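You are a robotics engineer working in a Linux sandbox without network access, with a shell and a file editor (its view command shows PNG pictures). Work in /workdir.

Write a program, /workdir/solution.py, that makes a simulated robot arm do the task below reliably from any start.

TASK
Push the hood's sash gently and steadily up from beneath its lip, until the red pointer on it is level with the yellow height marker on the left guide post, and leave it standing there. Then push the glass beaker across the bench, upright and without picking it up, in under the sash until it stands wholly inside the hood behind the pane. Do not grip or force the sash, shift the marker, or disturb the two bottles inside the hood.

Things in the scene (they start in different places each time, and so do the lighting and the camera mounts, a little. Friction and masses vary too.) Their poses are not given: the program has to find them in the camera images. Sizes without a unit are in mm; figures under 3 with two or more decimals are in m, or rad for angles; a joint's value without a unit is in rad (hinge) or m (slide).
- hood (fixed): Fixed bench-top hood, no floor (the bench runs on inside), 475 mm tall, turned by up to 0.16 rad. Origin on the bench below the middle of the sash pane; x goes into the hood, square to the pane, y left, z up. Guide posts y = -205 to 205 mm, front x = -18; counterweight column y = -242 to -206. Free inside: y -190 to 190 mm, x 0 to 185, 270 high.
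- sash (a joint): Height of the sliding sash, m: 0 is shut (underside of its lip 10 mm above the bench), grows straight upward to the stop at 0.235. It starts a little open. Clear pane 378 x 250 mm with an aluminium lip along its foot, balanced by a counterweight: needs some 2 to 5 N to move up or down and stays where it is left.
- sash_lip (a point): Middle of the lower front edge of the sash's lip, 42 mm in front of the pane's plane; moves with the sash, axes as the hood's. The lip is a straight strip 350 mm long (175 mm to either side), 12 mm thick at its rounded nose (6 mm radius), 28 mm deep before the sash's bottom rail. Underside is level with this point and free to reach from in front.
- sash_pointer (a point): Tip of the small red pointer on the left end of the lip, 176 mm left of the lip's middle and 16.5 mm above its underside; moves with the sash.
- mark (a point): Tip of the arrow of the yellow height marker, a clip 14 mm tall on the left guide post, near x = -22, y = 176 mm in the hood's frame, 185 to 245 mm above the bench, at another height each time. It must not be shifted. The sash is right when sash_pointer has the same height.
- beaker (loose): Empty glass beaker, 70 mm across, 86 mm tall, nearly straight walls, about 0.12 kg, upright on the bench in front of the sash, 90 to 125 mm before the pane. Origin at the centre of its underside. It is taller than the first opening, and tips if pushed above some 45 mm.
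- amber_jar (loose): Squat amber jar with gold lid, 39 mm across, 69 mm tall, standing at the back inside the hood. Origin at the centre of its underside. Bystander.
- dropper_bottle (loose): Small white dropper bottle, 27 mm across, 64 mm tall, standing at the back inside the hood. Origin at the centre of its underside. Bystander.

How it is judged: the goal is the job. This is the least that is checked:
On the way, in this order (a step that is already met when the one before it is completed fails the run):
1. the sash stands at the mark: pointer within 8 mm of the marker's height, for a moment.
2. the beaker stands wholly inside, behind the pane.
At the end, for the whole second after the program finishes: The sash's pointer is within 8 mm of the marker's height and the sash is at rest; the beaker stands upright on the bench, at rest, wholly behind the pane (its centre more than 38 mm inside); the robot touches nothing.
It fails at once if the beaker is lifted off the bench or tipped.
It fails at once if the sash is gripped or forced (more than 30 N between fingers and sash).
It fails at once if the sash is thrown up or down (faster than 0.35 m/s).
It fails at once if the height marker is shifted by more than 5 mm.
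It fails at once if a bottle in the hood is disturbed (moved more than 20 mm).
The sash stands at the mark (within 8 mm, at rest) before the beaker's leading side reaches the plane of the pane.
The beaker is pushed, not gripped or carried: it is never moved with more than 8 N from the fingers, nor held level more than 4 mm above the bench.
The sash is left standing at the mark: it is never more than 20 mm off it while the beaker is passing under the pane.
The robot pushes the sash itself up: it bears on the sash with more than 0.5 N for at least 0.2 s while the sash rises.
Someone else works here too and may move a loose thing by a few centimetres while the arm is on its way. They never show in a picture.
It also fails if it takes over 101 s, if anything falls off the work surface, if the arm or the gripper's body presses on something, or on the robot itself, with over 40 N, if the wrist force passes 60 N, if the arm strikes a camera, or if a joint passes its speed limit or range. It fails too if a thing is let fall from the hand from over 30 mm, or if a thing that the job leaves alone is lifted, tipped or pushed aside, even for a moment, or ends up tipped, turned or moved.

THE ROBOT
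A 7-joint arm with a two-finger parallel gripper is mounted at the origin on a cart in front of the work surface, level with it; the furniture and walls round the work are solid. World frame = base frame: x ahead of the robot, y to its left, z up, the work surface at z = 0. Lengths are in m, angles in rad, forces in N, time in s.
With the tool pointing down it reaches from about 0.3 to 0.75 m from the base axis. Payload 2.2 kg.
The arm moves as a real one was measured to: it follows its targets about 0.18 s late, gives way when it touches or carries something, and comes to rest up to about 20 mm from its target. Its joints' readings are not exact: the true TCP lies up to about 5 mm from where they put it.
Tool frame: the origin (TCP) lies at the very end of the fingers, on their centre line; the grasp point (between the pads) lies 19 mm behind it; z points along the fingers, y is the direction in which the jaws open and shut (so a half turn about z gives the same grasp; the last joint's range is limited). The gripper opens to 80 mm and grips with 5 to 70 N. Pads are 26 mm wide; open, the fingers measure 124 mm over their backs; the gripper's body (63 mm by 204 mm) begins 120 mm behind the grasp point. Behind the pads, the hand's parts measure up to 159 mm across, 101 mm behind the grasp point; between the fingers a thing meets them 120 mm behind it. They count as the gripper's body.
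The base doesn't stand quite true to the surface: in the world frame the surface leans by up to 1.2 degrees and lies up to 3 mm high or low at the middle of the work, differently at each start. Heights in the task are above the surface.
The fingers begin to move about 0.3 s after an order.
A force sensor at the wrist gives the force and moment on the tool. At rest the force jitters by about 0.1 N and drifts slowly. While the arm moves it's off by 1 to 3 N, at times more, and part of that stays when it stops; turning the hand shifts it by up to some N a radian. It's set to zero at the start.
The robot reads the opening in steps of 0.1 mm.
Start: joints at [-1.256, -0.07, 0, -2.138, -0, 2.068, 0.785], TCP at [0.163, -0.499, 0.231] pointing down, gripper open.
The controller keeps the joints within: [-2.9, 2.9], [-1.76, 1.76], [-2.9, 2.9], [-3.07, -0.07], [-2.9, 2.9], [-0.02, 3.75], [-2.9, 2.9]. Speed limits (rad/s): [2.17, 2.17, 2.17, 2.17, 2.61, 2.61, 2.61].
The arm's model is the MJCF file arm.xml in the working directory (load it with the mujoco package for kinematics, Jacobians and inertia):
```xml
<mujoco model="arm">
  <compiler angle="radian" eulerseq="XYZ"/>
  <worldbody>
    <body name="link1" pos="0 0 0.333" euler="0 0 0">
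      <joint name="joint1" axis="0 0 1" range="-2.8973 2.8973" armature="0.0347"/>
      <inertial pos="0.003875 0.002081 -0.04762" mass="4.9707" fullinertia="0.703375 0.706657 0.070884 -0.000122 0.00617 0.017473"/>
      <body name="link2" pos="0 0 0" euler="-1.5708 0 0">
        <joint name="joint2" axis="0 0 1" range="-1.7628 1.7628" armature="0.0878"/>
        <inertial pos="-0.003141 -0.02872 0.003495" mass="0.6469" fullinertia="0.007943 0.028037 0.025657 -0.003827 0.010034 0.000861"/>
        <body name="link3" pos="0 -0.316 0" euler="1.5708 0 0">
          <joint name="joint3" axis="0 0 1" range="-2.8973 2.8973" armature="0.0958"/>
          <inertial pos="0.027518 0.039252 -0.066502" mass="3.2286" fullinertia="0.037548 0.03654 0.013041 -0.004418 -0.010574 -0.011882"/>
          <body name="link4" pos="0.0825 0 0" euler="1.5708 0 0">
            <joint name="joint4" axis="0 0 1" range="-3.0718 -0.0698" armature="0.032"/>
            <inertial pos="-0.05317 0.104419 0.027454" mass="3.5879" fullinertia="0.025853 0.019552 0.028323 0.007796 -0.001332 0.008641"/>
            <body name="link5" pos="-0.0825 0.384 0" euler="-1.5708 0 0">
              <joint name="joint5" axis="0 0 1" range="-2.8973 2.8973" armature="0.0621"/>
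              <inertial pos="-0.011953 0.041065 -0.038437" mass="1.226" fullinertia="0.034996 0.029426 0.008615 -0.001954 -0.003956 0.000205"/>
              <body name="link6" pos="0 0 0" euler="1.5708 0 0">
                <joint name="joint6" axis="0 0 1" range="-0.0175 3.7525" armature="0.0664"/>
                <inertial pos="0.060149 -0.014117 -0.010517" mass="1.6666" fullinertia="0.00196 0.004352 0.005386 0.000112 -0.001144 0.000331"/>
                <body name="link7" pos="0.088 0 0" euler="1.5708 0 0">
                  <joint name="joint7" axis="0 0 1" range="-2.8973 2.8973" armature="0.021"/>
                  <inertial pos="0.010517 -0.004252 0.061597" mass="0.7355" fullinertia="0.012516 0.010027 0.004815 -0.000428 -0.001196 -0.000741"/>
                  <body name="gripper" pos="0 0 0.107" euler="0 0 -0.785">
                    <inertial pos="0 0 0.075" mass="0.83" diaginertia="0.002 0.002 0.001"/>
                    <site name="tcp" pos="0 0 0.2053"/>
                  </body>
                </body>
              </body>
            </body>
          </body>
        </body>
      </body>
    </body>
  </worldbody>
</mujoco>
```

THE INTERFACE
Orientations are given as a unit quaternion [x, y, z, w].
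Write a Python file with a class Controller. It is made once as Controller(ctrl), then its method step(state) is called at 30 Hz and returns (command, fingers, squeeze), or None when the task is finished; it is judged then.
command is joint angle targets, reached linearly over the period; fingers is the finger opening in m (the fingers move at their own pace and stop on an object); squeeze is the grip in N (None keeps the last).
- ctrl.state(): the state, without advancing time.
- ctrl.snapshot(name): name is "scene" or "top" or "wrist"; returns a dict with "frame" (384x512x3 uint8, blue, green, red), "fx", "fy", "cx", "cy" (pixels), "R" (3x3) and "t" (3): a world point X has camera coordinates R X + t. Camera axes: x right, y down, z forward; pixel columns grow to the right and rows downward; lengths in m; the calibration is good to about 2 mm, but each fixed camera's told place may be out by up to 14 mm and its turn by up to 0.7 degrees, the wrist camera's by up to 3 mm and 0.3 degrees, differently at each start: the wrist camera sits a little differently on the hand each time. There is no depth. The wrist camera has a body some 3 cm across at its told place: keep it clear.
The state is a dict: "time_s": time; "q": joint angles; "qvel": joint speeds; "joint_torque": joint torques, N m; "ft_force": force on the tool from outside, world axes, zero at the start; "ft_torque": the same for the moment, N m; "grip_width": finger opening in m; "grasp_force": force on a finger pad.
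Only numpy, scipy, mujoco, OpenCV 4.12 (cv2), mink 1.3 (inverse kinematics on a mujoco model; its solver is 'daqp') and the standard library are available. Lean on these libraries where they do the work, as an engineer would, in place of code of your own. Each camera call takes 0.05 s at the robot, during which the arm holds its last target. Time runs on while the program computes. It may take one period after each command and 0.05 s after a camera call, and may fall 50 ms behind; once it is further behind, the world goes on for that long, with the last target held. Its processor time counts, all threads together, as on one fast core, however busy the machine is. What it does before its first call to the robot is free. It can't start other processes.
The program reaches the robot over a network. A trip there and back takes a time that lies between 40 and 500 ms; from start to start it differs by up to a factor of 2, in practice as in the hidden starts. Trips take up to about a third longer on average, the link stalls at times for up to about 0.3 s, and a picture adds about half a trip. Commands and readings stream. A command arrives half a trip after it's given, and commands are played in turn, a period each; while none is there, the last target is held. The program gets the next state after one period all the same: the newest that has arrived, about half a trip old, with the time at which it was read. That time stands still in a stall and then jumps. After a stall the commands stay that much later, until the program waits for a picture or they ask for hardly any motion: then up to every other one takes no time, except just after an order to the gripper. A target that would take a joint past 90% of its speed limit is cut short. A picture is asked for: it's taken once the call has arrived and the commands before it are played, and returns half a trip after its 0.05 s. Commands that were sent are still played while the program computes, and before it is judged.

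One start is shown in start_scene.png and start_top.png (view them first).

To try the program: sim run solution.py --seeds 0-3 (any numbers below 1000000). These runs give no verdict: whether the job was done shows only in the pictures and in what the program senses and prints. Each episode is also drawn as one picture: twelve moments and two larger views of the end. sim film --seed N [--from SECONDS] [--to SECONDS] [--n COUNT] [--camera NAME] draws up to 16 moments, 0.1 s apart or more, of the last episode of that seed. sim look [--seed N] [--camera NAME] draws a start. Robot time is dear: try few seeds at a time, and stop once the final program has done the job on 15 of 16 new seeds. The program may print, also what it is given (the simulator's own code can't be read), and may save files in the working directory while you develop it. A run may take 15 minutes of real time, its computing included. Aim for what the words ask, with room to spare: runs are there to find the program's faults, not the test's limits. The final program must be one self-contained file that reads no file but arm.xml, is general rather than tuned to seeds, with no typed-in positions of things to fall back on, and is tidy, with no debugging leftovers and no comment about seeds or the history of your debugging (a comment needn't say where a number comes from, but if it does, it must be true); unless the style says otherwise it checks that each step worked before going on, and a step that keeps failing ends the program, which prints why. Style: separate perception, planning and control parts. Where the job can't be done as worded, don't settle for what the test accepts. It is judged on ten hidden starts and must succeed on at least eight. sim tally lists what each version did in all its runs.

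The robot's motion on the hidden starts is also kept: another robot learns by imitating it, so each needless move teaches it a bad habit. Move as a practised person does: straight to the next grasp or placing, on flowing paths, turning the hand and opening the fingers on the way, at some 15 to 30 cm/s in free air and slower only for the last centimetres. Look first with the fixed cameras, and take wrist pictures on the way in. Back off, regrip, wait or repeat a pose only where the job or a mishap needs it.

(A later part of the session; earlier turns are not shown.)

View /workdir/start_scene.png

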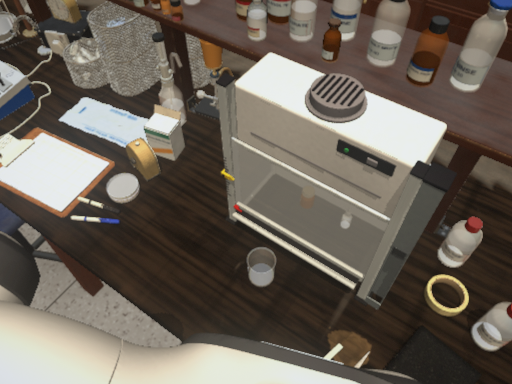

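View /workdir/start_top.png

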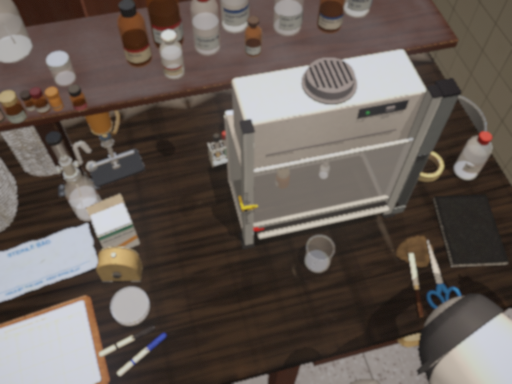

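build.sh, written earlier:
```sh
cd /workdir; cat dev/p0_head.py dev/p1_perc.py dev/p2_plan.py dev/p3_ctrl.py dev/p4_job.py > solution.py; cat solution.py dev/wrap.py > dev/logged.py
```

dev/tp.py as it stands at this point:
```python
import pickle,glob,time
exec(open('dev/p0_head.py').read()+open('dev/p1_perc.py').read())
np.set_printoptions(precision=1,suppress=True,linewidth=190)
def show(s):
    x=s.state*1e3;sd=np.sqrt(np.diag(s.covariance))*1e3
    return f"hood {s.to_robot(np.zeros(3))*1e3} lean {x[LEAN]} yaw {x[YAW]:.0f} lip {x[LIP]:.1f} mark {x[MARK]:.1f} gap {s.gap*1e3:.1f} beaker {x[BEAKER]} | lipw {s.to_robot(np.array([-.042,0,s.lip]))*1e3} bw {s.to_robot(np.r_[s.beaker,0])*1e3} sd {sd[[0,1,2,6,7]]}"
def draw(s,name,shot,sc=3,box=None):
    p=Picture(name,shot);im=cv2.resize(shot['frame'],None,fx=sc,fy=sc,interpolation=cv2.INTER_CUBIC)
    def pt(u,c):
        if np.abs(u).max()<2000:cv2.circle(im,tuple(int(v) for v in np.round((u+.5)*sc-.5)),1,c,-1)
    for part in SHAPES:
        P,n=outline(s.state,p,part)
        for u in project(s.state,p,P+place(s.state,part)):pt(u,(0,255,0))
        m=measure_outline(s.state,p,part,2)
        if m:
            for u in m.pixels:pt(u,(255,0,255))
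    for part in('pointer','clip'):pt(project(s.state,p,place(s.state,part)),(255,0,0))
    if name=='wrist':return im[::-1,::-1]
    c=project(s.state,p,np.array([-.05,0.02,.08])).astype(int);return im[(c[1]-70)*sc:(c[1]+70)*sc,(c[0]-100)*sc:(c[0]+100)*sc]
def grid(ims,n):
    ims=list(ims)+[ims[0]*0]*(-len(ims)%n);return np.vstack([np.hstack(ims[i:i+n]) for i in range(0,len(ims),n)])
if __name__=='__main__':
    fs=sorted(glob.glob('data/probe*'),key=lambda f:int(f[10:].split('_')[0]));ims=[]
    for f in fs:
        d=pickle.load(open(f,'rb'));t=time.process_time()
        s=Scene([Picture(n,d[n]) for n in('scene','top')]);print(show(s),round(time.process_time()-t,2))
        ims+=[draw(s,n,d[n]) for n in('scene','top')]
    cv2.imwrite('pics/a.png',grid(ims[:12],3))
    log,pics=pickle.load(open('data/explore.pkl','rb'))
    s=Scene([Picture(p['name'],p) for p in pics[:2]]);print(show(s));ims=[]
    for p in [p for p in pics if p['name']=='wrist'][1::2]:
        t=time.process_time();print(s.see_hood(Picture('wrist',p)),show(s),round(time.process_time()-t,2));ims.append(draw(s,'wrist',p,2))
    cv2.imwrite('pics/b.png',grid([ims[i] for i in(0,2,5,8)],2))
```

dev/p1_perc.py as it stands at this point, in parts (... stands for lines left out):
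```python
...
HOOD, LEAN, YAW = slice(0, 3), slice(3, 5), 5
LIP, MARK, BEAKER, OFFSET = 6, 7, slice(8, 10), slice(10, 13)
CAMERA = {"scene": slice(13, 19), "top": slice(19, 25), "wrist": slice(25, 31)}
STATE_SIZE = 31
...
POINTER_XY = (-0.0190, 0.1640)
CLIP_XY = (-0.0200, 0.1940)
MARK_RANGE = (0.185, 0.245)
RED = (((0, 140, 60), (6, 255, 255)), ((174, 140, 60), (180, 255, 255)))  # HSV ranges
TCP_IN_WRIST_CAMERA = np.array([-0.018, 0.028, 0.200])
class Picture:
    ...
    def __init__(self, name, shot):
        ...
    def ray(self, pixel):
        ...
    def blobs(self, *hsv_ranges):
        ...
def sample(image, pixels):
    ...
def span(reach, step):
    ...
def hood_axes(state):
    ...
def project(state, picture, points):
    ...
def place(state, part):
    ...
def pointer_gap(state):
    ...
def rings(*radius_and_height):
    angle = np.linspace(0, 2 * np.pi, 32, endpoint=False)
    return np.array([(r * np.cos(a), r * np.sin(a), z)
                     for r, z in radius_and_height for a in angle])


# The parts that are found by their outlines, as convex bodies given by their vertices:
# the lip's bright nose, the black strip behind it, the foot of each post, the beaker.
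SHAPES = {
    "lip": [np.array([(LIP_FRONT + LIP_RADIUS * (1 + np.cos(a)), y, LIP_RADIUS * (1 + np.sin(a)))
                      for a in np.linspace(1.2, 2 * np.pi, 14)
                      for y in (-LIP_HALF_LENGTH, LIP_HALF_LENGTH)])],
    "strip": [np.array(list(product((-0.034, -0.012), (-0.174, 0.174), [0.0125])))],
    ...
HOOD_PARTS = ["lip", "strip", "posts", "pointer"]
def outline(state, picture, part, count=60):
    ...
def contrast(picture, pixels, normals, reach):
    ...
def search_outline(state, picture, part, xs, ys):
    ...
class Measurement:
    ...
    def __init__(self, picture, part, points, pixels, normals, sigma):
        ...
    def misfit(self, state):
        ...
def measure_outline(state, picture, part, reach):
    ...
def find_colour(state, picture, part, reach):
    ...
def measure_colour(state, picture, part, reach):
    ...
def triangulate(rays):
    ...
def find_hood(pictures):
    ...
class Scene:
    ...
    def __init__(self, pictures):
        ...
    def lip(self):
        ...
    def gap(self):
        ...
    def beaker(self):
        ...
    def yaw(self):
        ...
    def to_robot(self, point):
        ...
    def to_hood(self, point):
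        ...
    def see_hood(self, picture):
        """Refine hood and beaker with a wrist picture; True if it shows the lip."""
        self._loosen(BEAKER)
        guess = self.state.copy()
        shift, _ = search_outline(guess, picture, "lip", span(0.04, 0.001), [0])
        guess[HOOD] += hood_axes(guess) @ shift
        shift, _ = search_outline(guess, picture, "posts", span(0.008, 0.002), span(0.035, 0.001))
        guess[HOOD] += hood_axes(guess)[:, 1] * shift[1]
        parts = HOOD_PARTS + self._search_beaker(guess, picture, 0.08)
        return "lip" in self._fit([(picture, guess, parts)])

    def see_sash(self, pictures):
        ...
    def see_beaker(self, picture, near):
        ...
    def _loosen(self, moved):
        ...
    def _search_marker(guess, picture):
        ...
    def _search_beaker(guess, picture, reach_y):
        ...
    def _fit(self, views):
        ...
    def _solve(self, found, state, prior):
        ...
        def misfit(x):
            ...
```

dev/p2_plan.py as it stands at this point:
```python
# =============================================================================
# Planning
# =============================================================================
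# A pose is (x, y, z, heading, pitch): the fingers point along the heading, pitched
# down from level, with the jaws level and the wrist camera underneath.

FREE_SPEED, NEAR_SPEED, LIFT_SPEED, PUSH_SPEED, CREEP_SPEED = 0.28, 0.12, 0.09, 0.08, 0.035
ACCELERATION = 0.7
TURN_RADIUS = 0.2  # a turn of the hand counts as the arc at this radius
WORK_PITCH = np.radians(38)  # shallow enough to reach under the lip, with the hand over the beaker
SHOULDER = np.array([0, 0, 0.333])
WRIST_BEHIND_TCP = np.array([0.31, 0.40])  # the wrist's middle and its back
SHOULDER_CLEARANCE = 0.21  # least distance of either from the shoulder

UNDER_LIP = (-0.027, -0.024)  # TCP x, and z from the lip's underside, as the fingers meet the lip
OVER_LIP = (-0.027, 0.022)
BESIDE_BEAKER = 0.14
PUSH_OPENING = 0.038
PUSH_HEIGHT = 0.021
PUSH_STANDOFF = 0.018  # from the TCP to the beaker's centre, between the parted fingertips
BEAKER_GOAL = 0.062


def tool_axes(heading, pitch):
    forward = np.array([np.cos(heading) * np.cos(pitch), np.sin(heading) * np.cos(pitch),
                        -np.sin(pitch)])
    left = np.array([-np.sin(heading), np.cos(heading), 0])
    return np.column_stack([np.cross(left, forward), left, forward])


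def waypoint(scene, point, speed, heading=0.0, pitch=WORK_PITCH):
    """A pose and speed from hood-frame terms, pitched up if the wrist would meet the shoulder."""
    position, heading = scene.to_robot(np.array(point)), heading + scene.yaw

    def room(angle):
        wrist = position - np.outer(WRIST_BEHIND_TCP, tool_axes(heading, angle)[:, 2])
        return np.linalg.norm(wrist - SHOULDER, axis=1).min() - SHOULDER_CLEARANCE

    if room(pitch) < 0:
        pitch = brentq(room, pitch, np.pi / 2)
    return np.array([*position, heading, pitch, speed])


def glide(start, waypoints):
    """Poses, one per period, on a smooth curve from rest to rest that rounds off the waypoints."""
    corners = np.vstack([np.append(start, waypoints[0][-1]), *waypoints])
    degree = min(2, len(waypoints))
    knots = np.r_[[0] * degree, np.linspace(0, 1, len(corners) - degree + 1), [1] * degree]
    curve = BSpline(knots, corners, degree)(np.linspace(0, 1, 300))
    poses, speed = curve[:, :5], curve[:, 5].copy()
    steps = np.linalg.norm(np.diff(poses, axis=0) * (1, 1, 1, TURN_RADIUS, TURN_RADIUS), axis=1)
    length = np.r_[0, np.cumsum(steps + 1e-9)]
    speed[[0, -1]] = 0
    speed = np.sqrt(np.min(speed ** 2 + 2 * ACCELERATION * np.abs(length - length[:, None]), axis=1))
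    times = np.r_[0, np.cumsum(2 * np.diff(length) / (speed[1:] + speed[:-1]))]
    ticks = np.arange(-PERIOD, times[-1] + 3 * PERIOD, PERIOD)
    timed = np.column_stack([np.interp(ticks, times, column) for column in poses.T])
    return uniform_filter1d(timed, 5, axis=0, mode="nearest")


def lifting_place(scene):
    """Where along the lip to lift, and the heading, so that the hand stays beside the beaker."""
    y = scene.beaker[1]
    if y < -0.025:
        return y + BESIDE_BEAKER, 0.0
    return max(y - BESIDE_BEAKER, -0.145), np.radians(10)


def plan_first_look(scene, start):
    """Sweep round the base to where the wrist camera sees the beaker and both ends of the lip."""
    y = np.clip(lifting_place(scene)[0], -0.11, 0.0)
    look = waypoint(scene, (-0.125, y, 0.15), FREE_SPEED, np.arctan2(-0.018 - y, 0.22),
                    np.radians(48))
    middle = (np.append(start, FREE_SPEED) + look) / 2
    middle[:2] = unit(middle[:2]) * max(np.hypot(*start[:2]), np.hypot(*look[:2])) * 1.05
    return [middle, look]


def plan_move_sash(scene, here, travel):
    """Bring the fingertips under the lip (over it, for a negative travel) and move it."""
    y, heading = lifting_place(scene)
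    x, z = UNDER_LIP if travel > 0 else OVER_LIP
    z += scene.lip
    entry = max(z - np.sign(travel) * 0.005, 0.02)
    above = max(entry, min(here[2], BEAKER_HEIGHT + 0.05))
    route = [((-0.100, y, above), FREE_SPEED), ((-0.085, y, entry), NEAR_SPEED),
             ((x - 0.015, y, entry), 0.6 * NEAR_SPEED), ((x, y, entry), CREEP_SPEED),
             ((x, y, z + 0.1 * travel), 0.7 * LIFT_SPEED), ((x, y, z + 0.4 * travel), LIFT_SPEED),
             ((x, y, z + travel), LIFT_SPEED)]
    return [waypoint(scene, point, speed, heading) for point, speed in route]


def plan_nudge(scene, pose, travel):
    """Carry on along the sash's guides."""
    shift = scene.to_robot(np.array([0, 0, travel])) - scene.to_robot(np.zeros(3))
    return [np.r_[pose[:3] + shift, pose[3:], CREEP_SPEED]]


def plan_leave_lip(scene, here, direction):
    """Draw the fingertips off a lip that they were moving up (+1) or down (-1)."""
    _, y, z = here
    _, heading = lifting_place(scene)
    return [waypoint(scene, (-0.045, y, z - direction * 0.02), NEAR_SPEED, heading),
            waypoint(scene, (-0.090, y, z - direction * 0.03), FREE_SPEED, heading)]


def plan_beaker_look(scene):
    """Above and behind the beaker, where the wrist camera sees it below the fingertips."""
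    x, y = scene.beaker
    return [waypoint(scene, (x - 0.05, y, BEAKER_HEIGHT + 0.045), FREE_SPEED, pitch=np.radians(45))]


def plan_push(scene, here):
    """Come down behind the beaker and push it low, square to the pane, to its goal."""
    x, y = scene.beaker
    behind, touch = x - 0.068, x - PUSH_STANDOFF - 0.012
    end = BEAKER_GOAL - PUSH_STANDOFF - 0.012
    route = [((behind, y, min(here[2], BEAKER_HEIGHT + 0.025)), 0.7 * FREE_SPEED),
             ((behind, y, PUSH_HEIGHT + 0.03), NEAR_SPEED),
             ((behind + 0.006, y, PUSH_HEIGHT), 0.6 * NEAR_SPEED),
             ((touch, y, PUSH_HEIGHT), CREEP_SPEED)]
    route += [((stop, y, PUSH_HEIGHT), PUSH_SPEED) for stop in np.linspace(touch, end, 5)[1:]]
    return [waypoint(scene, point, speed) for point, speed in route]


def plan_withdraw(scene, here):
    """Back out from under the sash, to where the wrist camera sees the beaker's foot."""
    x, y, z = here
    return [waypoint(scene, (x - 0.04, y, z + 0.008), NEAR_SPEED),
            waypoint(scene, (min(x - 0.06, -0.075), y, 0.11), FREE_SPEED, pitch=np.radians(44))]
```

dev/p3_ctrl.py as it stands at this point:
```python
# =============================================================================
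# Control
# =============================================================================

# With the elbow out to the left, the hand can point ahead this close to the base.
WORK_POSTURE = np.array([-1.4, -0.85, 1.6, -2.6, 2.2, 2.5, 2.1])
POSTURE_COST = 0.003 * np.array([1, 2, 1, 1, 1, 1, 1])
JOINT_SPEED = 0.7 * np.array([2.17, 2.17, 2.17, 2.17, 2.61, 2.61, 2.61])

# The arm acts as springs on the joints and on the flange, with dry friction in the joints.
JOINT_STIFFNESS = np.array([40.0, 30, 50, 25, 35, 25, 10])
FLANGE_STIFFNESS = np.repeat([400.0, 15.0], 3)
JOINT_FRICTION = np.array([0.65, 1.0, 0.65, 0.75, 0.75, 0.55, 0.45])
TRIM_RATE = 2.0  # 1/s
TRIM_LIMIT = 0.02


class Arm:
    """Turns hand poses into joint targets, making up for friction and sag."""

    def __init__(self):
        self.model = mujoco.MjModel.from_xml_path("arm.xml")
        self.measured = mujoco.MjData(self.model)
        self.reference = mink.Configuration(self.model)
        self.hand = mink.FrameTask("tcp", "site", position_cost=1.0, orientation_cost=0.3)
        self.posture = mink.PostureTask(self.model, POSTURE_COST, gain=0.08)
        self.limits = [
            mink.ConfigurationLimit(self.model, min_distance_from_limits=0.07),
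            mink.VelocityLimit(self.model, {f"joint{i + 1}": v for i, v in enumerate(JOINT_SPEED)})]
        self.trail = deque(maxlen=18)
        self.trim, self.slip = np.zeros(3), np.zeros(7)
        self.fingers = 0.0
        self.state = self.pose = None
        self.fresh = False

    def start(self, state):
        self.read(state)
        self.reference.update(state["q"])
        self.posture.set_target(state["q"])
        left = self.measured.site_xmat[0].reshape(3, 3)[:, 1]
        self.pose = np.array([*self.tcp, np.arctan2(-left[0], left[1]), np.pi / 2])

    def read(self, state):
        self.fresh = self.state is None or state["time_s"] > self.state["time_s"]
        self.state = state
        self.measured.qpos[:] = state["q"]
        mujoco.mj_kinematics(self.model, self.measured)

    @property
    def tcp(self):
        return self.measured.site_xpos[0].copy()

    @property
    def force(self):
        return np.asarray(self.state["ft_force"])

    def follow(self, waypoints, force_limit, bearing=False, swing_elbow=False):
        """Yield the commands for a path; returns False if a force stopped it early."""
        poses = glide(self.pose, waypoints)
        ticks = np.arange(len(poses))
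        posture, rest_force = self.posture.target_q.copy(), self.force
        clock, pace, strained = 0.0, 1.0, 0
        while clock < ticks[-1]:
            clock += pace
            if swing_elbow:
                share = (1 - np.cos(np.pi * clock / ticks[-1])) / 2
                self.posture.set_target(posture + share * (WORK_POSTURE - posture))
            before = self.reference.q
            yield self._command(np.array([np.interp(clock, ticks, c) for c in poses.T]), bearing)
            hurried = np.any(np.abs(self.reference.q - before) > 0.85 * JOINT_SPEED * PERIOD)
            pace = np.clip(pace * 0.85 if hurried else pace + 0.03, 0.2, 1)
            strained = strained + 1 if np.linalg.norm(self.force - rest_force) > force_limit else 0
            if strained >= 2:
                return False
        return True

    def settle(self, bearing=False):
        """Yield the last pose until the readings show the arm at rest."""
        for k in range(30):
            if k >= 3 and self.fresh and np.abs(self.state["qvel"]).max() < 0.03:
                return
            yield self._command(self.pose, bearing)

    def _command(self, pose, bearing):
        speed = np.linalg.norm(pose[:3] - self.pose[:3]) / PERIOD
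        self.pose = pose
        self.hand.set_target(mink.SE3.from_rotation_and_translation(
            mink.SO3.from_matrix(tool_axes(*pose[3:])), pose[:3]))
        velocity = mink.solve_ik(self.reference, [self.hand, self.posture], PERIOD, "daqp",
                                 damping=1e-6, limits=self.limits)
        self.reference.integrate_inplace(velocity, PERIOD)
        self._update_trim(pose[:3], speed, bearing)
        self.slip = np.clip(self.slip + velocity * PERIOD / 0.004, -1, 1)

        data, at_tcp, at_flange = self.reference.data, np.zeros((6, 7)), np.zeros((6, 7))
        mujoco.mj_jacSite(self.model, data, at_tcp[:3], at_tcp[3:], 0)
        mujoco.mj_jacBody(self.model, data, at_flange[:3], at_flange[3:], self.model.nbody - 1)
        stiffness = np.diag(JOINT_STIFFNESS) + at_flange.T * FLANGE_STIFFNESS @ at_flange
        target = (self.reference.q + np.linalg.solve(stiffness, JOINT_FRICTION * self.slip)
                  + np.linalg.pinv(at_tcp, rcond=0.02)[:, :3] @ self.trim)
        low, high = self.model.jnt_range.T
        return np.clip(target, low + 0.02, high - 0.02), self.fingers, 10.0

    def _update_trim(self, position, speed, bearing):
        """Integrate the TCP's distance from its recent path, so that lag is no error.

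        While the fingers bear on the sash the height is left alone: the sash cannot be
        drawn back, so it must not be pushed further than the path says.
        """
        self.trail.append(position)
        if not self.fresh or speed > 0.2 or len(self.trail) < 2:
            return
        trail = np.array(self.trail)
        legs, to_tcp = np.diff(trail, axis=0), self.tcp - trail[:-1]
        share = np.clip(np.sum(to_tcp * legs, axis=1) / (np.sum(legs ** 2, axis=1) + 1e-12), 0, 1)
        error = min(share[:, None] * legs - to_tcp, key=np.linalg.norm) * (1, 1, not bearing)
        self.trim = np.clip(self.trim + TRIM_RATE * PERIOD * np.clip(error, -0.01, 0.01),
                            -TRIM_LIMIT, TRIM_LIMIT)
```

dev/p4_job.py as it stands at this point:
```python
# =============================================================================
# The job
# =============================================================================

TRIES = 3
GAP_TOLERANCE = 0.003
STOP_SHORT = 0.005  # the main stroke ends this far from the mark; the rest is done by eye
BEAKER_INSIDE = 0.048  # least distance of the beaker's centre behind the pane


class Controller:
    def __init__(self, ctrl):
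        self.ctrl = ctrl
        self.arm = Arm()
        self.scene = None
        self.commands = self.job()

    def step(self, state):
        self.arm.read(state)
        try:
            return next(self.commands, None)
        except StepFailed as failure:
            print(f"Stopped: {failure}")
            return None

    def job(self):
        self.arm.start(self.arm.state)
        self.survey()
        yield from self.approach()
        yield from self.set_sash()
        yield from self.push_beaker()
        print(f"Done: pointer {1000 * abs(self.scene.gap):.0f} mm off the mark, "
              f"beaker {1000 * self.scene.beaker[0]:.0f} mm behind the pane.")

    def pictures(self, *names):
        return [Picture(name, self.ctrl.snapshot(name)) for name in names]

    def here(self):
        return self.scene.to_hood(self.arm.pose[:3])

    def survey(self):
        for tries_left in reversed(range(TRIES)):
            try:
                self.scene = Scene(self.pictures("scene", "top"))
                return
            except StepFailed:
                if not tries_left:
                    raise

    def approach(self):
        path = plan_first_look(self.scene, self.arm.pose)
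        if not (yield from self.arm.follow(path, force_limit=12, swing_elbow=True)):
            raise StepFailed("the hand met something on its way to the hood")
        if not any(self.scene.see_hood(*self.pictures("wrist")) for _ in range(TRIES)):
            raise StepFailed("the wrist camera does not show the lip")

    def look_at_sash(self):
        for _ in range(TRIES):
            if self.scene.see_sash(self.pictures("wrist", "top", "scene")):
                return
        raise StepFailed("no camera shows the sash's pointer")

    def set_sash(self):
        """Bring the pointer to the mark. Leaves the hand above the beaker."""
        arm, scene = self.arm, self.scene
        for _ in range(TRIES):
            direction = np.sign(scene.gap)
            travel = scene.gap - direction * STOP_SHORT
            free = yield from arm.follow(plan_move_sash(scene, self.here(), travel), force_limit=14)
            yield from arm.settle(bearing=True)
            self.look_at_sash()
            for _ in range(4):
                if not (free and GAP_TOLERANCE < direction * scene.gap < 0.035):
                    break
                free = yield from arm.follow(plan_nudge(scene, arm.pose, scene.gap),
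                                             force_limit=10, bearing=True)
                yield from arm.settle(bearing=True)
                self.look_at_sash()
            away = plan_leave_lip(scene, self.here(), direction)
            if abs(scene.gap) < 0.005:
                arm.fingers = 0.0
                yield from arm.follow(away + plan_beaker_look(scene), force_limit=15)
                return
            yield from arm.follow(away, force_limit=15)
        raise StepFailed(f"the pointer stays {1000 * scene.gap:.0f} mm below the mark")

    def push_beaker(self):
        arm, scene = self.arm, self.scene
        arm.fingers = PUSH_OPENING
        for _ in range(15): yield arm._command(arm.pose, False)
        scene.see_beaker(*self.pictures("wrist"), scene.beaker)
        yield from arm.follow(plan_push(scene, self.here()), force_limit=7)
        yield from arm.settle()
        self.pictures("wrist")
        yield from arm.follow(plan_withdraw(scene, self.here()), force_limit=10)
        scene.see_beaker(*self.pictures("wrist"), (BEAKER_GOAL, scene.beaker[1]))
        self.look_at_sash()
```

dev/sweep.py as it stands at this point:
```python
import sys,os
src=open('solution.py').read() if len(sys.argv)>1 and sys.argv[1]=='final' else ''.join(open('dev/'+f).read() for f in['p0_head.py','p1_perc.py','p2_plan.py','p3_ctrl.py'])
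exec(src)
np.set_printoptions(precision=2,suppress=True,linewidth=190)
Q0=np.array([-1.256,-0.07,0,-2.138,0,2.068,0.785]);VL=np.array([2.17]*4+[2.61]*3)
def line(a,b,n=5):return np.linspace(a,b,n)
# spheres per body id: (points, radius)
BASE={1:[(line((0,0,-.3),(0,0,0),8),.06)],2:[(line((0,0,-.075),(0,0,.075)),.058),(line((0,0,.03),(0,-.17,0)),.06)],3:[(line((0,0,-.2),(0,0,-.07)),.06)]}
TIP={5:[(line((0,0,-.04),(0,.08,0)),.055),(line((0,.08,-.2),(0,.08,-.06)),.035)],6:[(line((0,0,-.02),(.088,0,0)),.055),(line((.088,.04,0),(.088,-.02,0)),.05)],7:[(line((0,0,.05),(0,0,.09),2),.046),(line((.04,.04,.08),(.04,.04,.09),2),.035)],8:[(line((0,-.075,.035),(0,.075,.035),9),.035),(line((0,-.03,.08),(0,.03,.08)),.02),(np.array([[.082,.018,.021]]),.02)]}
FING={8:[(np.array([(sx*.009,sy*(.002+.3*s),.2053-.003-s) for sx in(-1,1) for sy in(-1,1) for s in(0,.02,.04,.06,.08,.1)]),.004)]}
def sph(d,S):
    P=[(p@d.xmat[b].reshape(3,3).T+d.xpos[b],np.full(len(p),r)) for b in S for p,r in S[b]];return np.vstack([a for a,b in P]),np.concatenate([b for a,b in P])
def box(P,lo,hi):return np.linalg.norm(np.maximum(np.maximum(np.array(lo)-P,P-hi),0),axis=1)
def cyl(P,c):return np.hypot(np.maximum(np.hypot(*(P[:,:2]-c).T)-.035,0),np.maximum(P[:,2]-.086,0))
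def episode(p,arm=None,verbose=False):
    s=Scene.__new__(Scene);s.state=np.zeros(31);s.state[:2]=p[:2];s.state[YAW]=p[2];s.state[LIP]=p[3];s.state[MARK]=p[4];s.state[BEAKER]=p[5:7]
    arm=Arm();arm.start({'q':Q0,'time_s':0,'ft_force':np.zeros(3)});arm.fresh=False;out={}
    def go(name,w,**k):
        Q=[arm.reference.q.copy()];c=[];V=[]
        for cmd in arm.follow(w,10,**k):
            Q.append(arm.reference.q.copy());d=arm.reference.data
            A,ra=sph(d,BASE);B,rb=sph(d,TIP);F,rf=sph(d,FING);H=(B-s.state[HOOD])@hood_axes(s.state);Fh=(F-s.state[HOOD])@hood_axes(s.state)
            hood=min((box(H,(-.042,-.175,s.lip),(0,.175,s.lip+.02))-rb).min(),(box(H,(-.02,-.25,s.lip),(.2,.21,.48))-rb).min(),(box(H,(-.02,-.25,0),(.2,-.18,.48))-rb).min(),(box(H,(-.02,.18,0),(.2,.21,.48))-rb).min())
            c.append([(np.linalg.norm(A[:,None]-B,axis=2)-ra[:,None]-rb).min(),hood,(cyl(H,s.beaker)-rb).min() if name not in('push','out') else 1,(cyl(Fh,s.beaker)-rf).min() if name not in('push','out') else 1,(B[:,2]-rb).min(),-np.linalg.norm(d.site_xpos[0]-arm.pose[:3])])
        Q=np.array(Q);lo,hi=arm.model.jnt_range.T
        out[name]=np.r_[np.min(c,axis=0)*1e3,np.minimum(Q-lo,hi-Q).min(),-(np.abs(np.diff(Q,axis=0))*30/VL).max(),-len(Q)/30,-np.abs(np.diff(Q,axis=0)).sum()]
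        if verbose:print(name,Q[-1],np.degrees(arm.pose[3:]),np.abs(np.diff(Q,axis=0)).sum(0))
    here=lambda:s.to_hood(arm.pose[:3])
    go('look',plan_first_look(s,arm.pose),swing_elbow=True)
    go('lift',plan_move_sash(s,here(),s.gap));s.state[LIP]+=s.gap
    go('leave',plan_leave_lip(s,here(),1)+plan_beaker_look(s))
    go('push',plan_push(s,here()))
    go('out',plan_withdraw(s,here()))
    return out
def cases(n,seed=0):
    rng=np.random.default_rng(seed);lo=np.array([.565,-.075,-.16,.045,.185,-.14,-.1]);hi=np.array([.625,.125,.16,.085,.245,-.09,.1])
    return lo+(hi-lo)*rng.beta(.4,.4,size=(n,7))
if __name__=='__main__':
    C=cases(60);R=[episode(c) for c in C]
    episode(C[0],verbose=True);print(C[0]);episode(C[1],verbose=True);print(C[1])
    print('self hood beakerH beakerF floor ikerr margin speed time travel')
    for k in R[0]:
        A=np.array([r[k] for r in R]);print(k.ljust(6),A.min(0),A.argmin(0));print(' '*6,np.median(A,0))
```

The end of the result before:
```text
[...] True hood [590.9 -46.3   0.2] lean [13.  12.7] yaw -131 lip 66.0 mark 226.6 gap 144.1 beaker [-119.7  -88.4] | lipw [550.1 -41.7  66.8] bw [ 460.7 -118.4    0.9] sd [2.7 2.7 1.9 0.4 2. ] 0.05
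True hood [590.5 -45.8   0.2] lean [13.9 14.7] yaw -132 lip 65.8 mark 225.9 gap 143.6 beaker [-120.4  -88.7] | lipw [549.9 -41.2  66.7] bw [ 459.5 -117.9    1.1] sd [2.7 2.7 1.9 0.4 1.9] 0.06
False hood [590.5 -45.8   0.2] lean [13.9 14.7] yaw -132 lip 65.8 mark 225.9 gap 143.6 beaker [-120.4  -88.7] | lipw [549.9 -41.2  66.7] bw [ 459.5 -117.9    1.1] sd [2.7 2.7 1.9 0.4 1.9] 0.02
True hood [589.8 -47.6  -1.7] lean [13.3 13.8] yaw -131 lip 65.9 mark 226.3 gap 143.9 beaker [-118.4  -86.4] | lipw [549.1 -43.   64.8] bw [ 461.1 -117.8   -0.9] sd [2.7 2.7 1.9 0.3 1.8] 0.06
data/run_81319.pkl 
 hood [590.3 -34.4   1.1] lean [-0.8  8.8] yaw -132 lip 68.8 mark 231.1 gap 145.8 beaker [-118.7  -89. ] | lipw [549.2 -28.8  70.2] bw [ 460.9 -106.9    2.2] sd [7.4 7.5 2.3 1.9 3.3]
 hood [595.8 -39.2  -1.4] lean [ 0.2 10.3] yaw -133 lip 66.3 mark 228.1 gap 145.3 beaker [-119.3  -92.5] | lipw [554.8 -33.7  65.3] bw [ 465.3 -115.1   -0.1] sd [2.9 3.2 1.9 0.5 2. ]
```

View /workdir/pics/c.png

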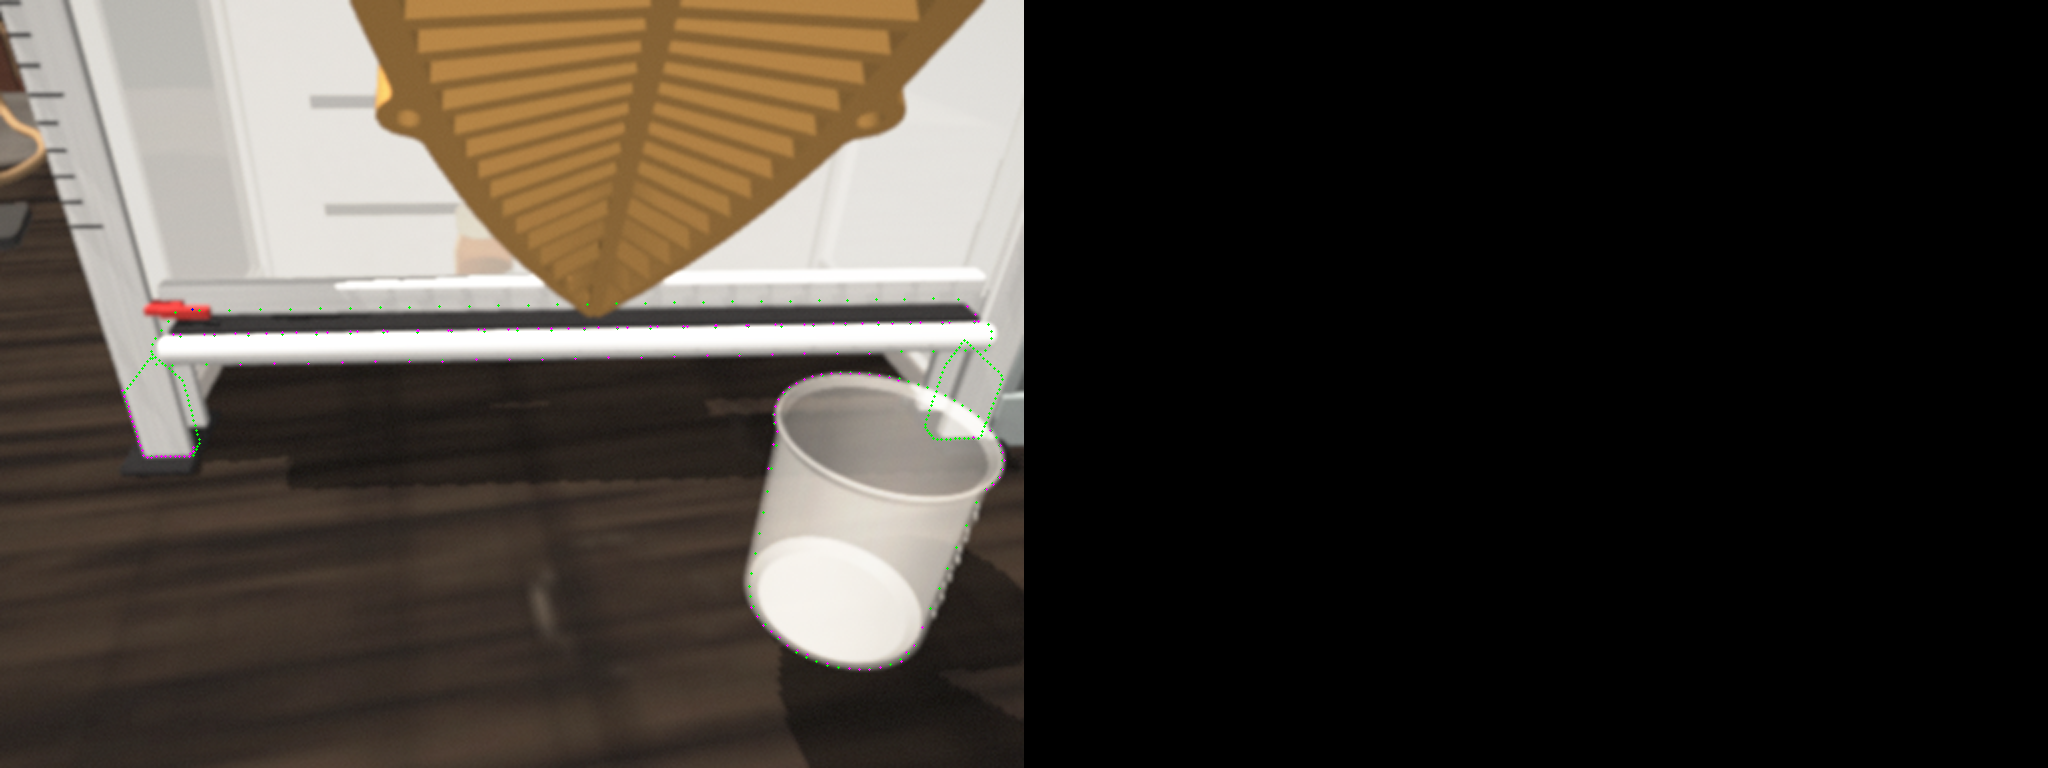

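```bash
cd /workdir; python - <<'E'
s=open('dev/p1_perc.py').read()
s=s.replace("product((-0.034, -0.012), (-0.174, 0.174), [0.0125])","product((-0.034, -0.015), (-0.172, 0.172), [0.0125])")
s=s.replace('''        shift, _ = search_outline(guess, picture, "lip", span(0.04, 0.001), [0])
        guess[HOOD] += hood_axes(guess) @ shift
''','''        shift, score = search_outline(guess, picture, "lip", span(0.04, 0.001), [0])
        if score > 0.15:
            guess[HOOD] += hood_axes(guess) @ shift
''')
s=s.replace('''True if it shows the lip."""''','''True if it shows the hood."""''').replace('''return "lip" in self._fit([(picture, guess, parts)])''','''return bool({"lip", "posts"} & self._fit([(picture, guess, parts)]))''')
open('dev/p1_perc.py','w').write(s)

s=open('dev/p2_plan.py').read()
a=s.index('def plan_first_look');b=s.index('def plan_leave_lip')
s=s[:a]+'''def plan_hood_look(scene):
    """To where the wrist camera sees the beaker and the whole lip, near the lifting place."""
    y = np.clip(lifting_place(scene)[0], -0.11, 0.0)
    heading = np.arctan2(-0.018 - y, 0.22)
    return [waypoint(scene, (-0.125, y, 0.15), FREE_SPEED, heading, np.radians(48))]


def plan_approach(scene, start):
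    """Sweep round the base, turning the hand on the way, to the look at the hood."""
    look, = plan_hood_look(scene)
    middle = (np.append(start, FREE_SPEED) + look) / 2
    middle[:2] = unit(middle[:2]) * 1.05 * max(np.hypot(*start[:2]), np.hypot(*look[:2]))
    return [middle, look]


def plan_reach_lip(scene, here, direction):
    """Slide the fingertips in under the lip (direction +1), or in over it (-1)."""
    y, heading = lifting_place(scene)
    x, z = LIP_CONTACT[direction]
    z = max(scene.lip + z - direction * LIP_CLEARANCE, LOWEST_TCP)
    above = max(z, min(here[2], BEAKER_HEIGHT + 0.05))
    route = [((-0.100, y, above), FREE_SPEED), ((-0.085, y, z), NEAR_SPEED),
             ((x - 0.015, y, z), 0.6 * NEAR_SPEED), ((x, y, z), CREEP_SPEED)]
    return [waypoint(scene, point, speed, heading) for point, speed in route]


def plan_slide(scene, pose, travel):
    """Move along the sash's guides, taking up the load gently."""
    shift = scene.to_robot(np.array([0, 0, travel])) - scene.to_robot(np.zeros(3))
    speed = LIFT_SPEED if abs(travel) > 0.03 else CREEP_SPEED
    return [np.r_[pose[:3] + share * shift, pose[3:], v]
            for share, v in ((0.05, CREEP_SPEED), (0.2, speed), (1, speed))]


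'''+s[b:]
s=s.replace('''UNDER_LIP = (-0.027, -0.024)  # TCP x, and z from the lip's underside, as the fingers meet the lip
OVER_LIP = (-0.027, 0.022)
''','''# TCP x, and z from the lip's underside, as the fingers meet the lip going up (+1) or down (-1).
LIP_CONTACT = {1: (-0.027, -0.024), -1: (-0.027, 0.022)}
LIP_CLEARANCE = 0.005
LOWEST_TCP = 0.02
''')
s=s.replace('''    route += [((stop, y, PUSH_HEIGHT), PUSH_SPEED) for stop in np.linspace(touch, end, 5)[1:]]''','''    route += [((touch + share * (end - touch), y, PUSH_HEIGHT), PUSH_SPEED)
              for share in (0.12, 0.4, 0.7, 1)]''')
s=s.replace("0.28, 0.12, 0.09, 0.08, 0.035","0.28, 0.14, 0.09, 0.09, 0.04")
open('dev/p2_plan.py','w').write(s)

s=open('dev/p3_ctrl.py').read()
s=s.replace('''        error = min(share[:, None] * legs - to_tcp, key=np.linalg.norm) * (1, 1, not bearing)
''','''        error = min(share[:, None] * legs - to_tcp, key=np.linalg.norm)
        if bearing:
            error = (error - np.clip(error, -0.003, 0.003)) * (1, 1, 0)
''')
s=s.replace('''        While the fingers bear on the sash the height is left alone: the sash cannot be
        drawn back, so it must not be pushed further than the path says.''','''        While the fingers bear on the sash, the height is left alone, as the sash cannot
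        be drawn back, and so are small errors that friction at the lip keeps standing.''')
open('dev/p3_ctrl.py','w').write(s)

s=open('dev/p4_job.py').read()
a=s.index('    def approach')
s=s[:a]+'''    def move(self, path, purpose, **options):
        """A move through free air, where any contact is a fault."""
        if not (yield from self.arm.follow(path, FREE_FORCE, **options)):
            raise StepFailed(f"the hand met something on its way {purpose}")

    def look_at_hood(self):
        if not any(self.scene.see_hood(*self.pictures("wrist")) for _ in range(TRIES)):
            raise StepFailed("the wrist camera does not show the hood")

    def look_at_sash(self):
        for _ in range(TRIES):
            if self.scene.see_sash(self.pictures("wrist", "top", "scene")):
                return
        raise StepFailed("no camera shows the sash's pointer")

    def look_at_beaker(self, near):
        if not any(self.scene.see_beaker(*self.pictures("wrist"), near) for _ in range(TRIES)):
            raise StepFailed("the wrist camera does not show the beaker standing upright")

    def set_sash(self):
        """Bring the pointer level with the mark; returns the path that leaves the lip."""
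        scene = self.scene
        for _ in range(TRIES):
            self.look_at_hood()
            direction = 1 if scene.gap > 0 else -1
            path = plan_reach_lip(scene, self.here(), direction)
            if (yield from self.arm.follow(path, TOUCH_FORCE)):
                yield from self.slide_sash(direction)
            away = plan_leave_lip(scene, self.here(), direction)
            if abs(scene.gap) < GAP_ACCEPTED:
                return away
            yield from self.move(away + plan_hood_look(scene), "back from the lip", bearing=True)
            self.look_at_sash()
        raise StepFailed(f"the pointer stays {1000 * abs(scene.gap):.0f} mm off the mark")

    def slide_sash(self, direction):
        """One steady stroke to just short of the mark, then the rest as the cameras show it."""
        scene, arm = self.scene, self.arm
        travel = scene.lip + scene.gap + LIP_CONTACT[direction][1] - self.here()[2]
        travel -= direction * STOP_SHORT
        for _ in range(1 + TRIES):
            free = yield from arm.follow(plan_slide(scene, arm.pose, travel), SASH_FORCE, bearing=True)
            yield from arm.settle(bearing=True)
            self.look_at_sash()
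            travel = scene.gap
            if not (free and GAP_AIM < direction * travel < GAP_SLIPPED):
                return

    def push_beaker(self, away):
        """Push the beaker in behind the pane and draw the hand back out."""
        scene, arm = self.scene, self.arm
        arm.fingers = PUSH_OPENING
        yield from self.move(away + plan_beaker_look(scene), "to the beaker", bearing=True)
        self.look_at_beaker(scene.beaker)
        for _ in range(TRIES):
            yield from arm.follow(plan_push(scene, self.here()), TOUCH_FORCE)
            yield from arm.settle()
            x, y, _ = scene.to_hood(arm.tcp)
            yield from self.move(plan_withdraw(scene, self.here()), "out of the hood")
            self.look_at_beaker((x + PUSH_STANDOFF, y))
            if scene.beaker[0] > BEAKER_INSIDE:
                return
        raise StepFailed(f"the beaker gets only {1000 * scene.beaker[0]:.0f} mm behind the pane")
'''
s=s.replace('''        yield from self.approach()
        yield from self.set_sash()
        yield from self.push_beaker()
''','''        yield from self.move(plan_approach(self.scene, self.arm.pose), "to the hood", swing_elbow=True)
        away = yield from self.set_sash()
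        yield from self.push_beaker(away)
        self.look_at_sash()
''')
a=s.index('GAP_TOL');b=s.index('BEAKER_INSIDE =')
s=s[:a]+'''FREE_FORCE, TOUCH_FORCE, SASH_FORCE = 14.0, 6.0, 15.0  # N; a move stops beyond these
STOP_SHORT = 0.002  # the arm gives way under the sash's load, which leaves the stroke shorter still
GAP_AIM, GAP_ACCEPTED = 0.0025, 0.005
GAP_SLIPPED = 0.035  # a stroke that ends further off than this has lost the lip
'''+s[b:]
open('dev/p4_job.py','w').write(s)
s=open('dev/p2_plan.py').read()
s=s.replace("PUSH_STANDOFF = 0.018","PUSH_STANDOFF = 0.031").replace(" - PUSH_STANDOFF - 0.012"," - PUSH_STANDOFF")
open('dev/p2_plan.py','w').write(s)
s=open('dev/sweep.py').read()
s=s.replace("plan_first_look(s,arm.pose)","plan_approach(s,arm.pose)").replace("go('lift',plan_move_sash(s,here(),s.gap))","go('reach',plan_reach_lip(s,here(),1));go('lift',plan_slide(s,arm.pose,s.gap))")
open('dev/sweep.py','w').write(s)
E
sh dev/build.sh; sim run dev/logged.py --seeds 20-23
```

```text
seed 20: ran (19.21 s, 0.08 s of it while the program computed)
  peaks (forces smoothed over 0.04 s; joint_speed as a share of its limit): {'wrist_N': 2.95, 'joint_speed': 0.62}
  printed:
    t=0.0 hood [593.8 -15.9   1.1] yaw 27 lean [-4.  6.] lip 58.8 mark 185.8 gap 110.5 beaker [-122.6   98.8] tcp [-445.8 -470.9  223.9]
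    t=3.4 hood [589.7  -9.7   1. ] yaw 27 lean [-7.  0.] lip 60.9 mark 188.7 gap 111.3 beaker [-121.1  100.1] tcp [-121.5  -49.8  146.1]
    t=7.3 hood [589.7  -9.7   1. ] yaw 27 lean [-7.  0.] lip 158.9 mark 188.8 gap 13.3 beaker [-121.1  100.1] tcp [-29.4 -39.5 139.9]
    t=8.8 hood [589.7  -9.7   1. ] yaw 27 lean [-7.  0.] lip 171.4 mark 188.7 gap 0.9 beaker [-121.1  100.1] tcp [-29.6 -39.6 152.2]
    t=11.0 hood [589.5  -9.4   1.3] yaw 26 lean [-8.  1.] lip 171.2 mark 188.6 gap 0.9 beaker [-117.9  102.6] tcp [-162.6   94.9  134. ]
    Done: pointer 0 mm off the mark, beaker 68 mm behind the pane.
    t=16.9 hood [589.5  -9.3   2.5] yaw 26 lean [-8. -1.] lip 171.9 mark 188.8 gap 0.4 beaker [ 68.2 102.5] tcp [-56.4 104.8 100.5]
    key 81007
seed 21: ran (19.85 s, 0.08 s of it while the program computed)
  peaks (forces smoothed over 0.04 s; joint_speed as a share of its limit): {'wrist_N': 3.24, 'joint_speed': 0.57}
  printed:
    t=0.0 hood [612.5  30.2   2.9] yaw -122 lean [-2. 14.] lip 69.3 mark 247.9 gap 162.1 beaker [-110.9  -76.5] tcp [-386.  -579.5  218.9]
    t=4.0 hood [610.8  28.8   3.1] yaw -122 lean [-6. 19.] lip 66.9 mark 244.9 gap 161.5 beaker [-110.1  -78.9] tcp [-131.5   -3.6  151.9]
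    t=8.8 hood [611.   28.7   4.5] yaw -121 lean [-6. 13.] lip 221.8 mark 246.6 gap 8.3 beaker [-109.9  -78.6] tcp [-24.8  60.9 197.9]
    t=10.1 hood [611.   28.7   4.9] yaw -121 lean [-6. 13.] lip 228.0 mark 246.5 gap 2.1 beaker [-109.8  -78.6] tcp [-25.1  61.3 204.2]
    t=12.1 hood [611.1  28.9   3.5] yaw -120 lean [-5. 11.] lip 228.6 mark 247.0 gap 1.9 beaker [-113.6  -78.9] tcp [-146.2  -62.8  138.4]
    Done: pointer 2 mm off the mark, beaker 58 mm behind the pane.
    t=17.7 hood [610.9  28.9   5. ] yaw -121 lean [-6. 10.] lip 228.5 mark 247.0 gap 2.0 beaker [ 57.7 -77.3] tcp [-59.5 -76.1 102.3]
    key 58760
seed 22: ran (19.63 s, 0.07 s of it while the program computed)
  peaks (forces smoothed over 0.04 s; joint_speed as a share of its limit): {'wrist_N': 8.95, 'joint_speed': 0.57}
  printed:
    t=0.0 hood [583.8 -65.3   0.9] yaw 60 lean [-1.  8.] lip 63.3 mark 246.7 gap 166.9 beaker [-95.4  68.3] tcp [-448.8 -406.1  225. ]
    t=3.1 hood [586.6 -63.8   3.5] yaw 60 lean [-6. 17.] lip 60.6 mark 241.7 gap 164.7 beaker [-91.7  64.6] tcp [-128.5  -70.   142.2]
    t=8.1 hood [586.6 -63.8   3.5] yaw 60 lean [-6. 17.] lip 195.4 mark 241.8 gap 29.9 beaker [-91.7  64.6] tcp [-33.1 -77.7 181.8]
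    t=10.1 hood [586.6 -63.8   3.5] yaw 60 lean [-6. 17.] lip 225.6 mark 241.9 gap -0.3 beaker [-91.7  64.6] tcp [-29.2 -78.8 208. ]
    t=12.1 hood [586.7 -64.8  -1.3] yaw 59 lean [-9. 15.] lip 226.6 mark 242.8 gap -0.3 beaker [-86.1  68.3] tcp [-123.2   58.   140.7]
    Done: pointer 0 mm off the mark, beaker 63 mm behind the pane.
    t=17.5 hood [ 5.866e+02 -6.480e+01  4.000e-01] yaw 59 lean [-9. 12.] lip 227.4 mark 243.6 gap -0.3 beaker [63.4 65.6] tcp [-59.6  70.8 101.8]
    key 73715
seed 23: ran (21.69 s, 0.08 s of it while the program computed)
  peaks (forces smoothed over 0.04 s; joint_speed as a share of its limit): {'wrist_N': 4.93, 'joint_speed': 0.57}
  printed:
    t=0.0 hood [597.6  28.7   1.8] yaw -123 lean [-7.  7.] lip 67.2 mark 233.1 gap 149.4 beaker [-118.8  -55.2] tcp [-369.1 -577.5  220.9]
    t=4.1 hood [611.7  37.8   4.1] yaw -121 lean [-8. 13.] lip 66.5 mark 230.5 gap 147.6 beaker [-123.7  -60.4] tcp [-146.1  -19.5  153.8]
    t=8.9 hood [611.3  37.7   8.5] yaw -118 lean [-6. -5.] lip 208.5 mark 236.4 gap 11.3 beaker [-122.5  -59. ] tcp [-23.6  80.4 177.7]
    t=10.9 hood [611.4  37.9   8.3] yaw -119 lean [-6. -6.] lip 219.5 mark 236.0 gap -0.0 beaker [-122.4  -59.3] tcp [-23.7  80.3 188.4]
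    t=13.2 hood [611.4  38.    7.1] yaw -119 lean [-5. -7.] lip 220.0 mark 236.5 gap -0.0 beaker [-125.4  -59.9] tcp [-147.1  -34.9  145.6]
    Done: pointer 2 mm off the mark, beaker 61 mm behind the pane.
    t=19.1 hood [611.1  37.9   8.2] yaw -120 lean [-6. -8.] lip 218.4 mark 236.6 gap 1.7 beaker [ 60.6 -55.9] tcp [-51.6 -58.4  96.4]
    key 90921
seed 20 drawn, picture: /workdir/pics/film_18_20.png
seed 21 drawn, picture: /workdir/pics/film_18_21.png
seed 22 drawn, picture: /workdir/pics/film_18_22.png
seed 23 drawn, picture: /workdir/pics/film_18_23.png
4 run
```

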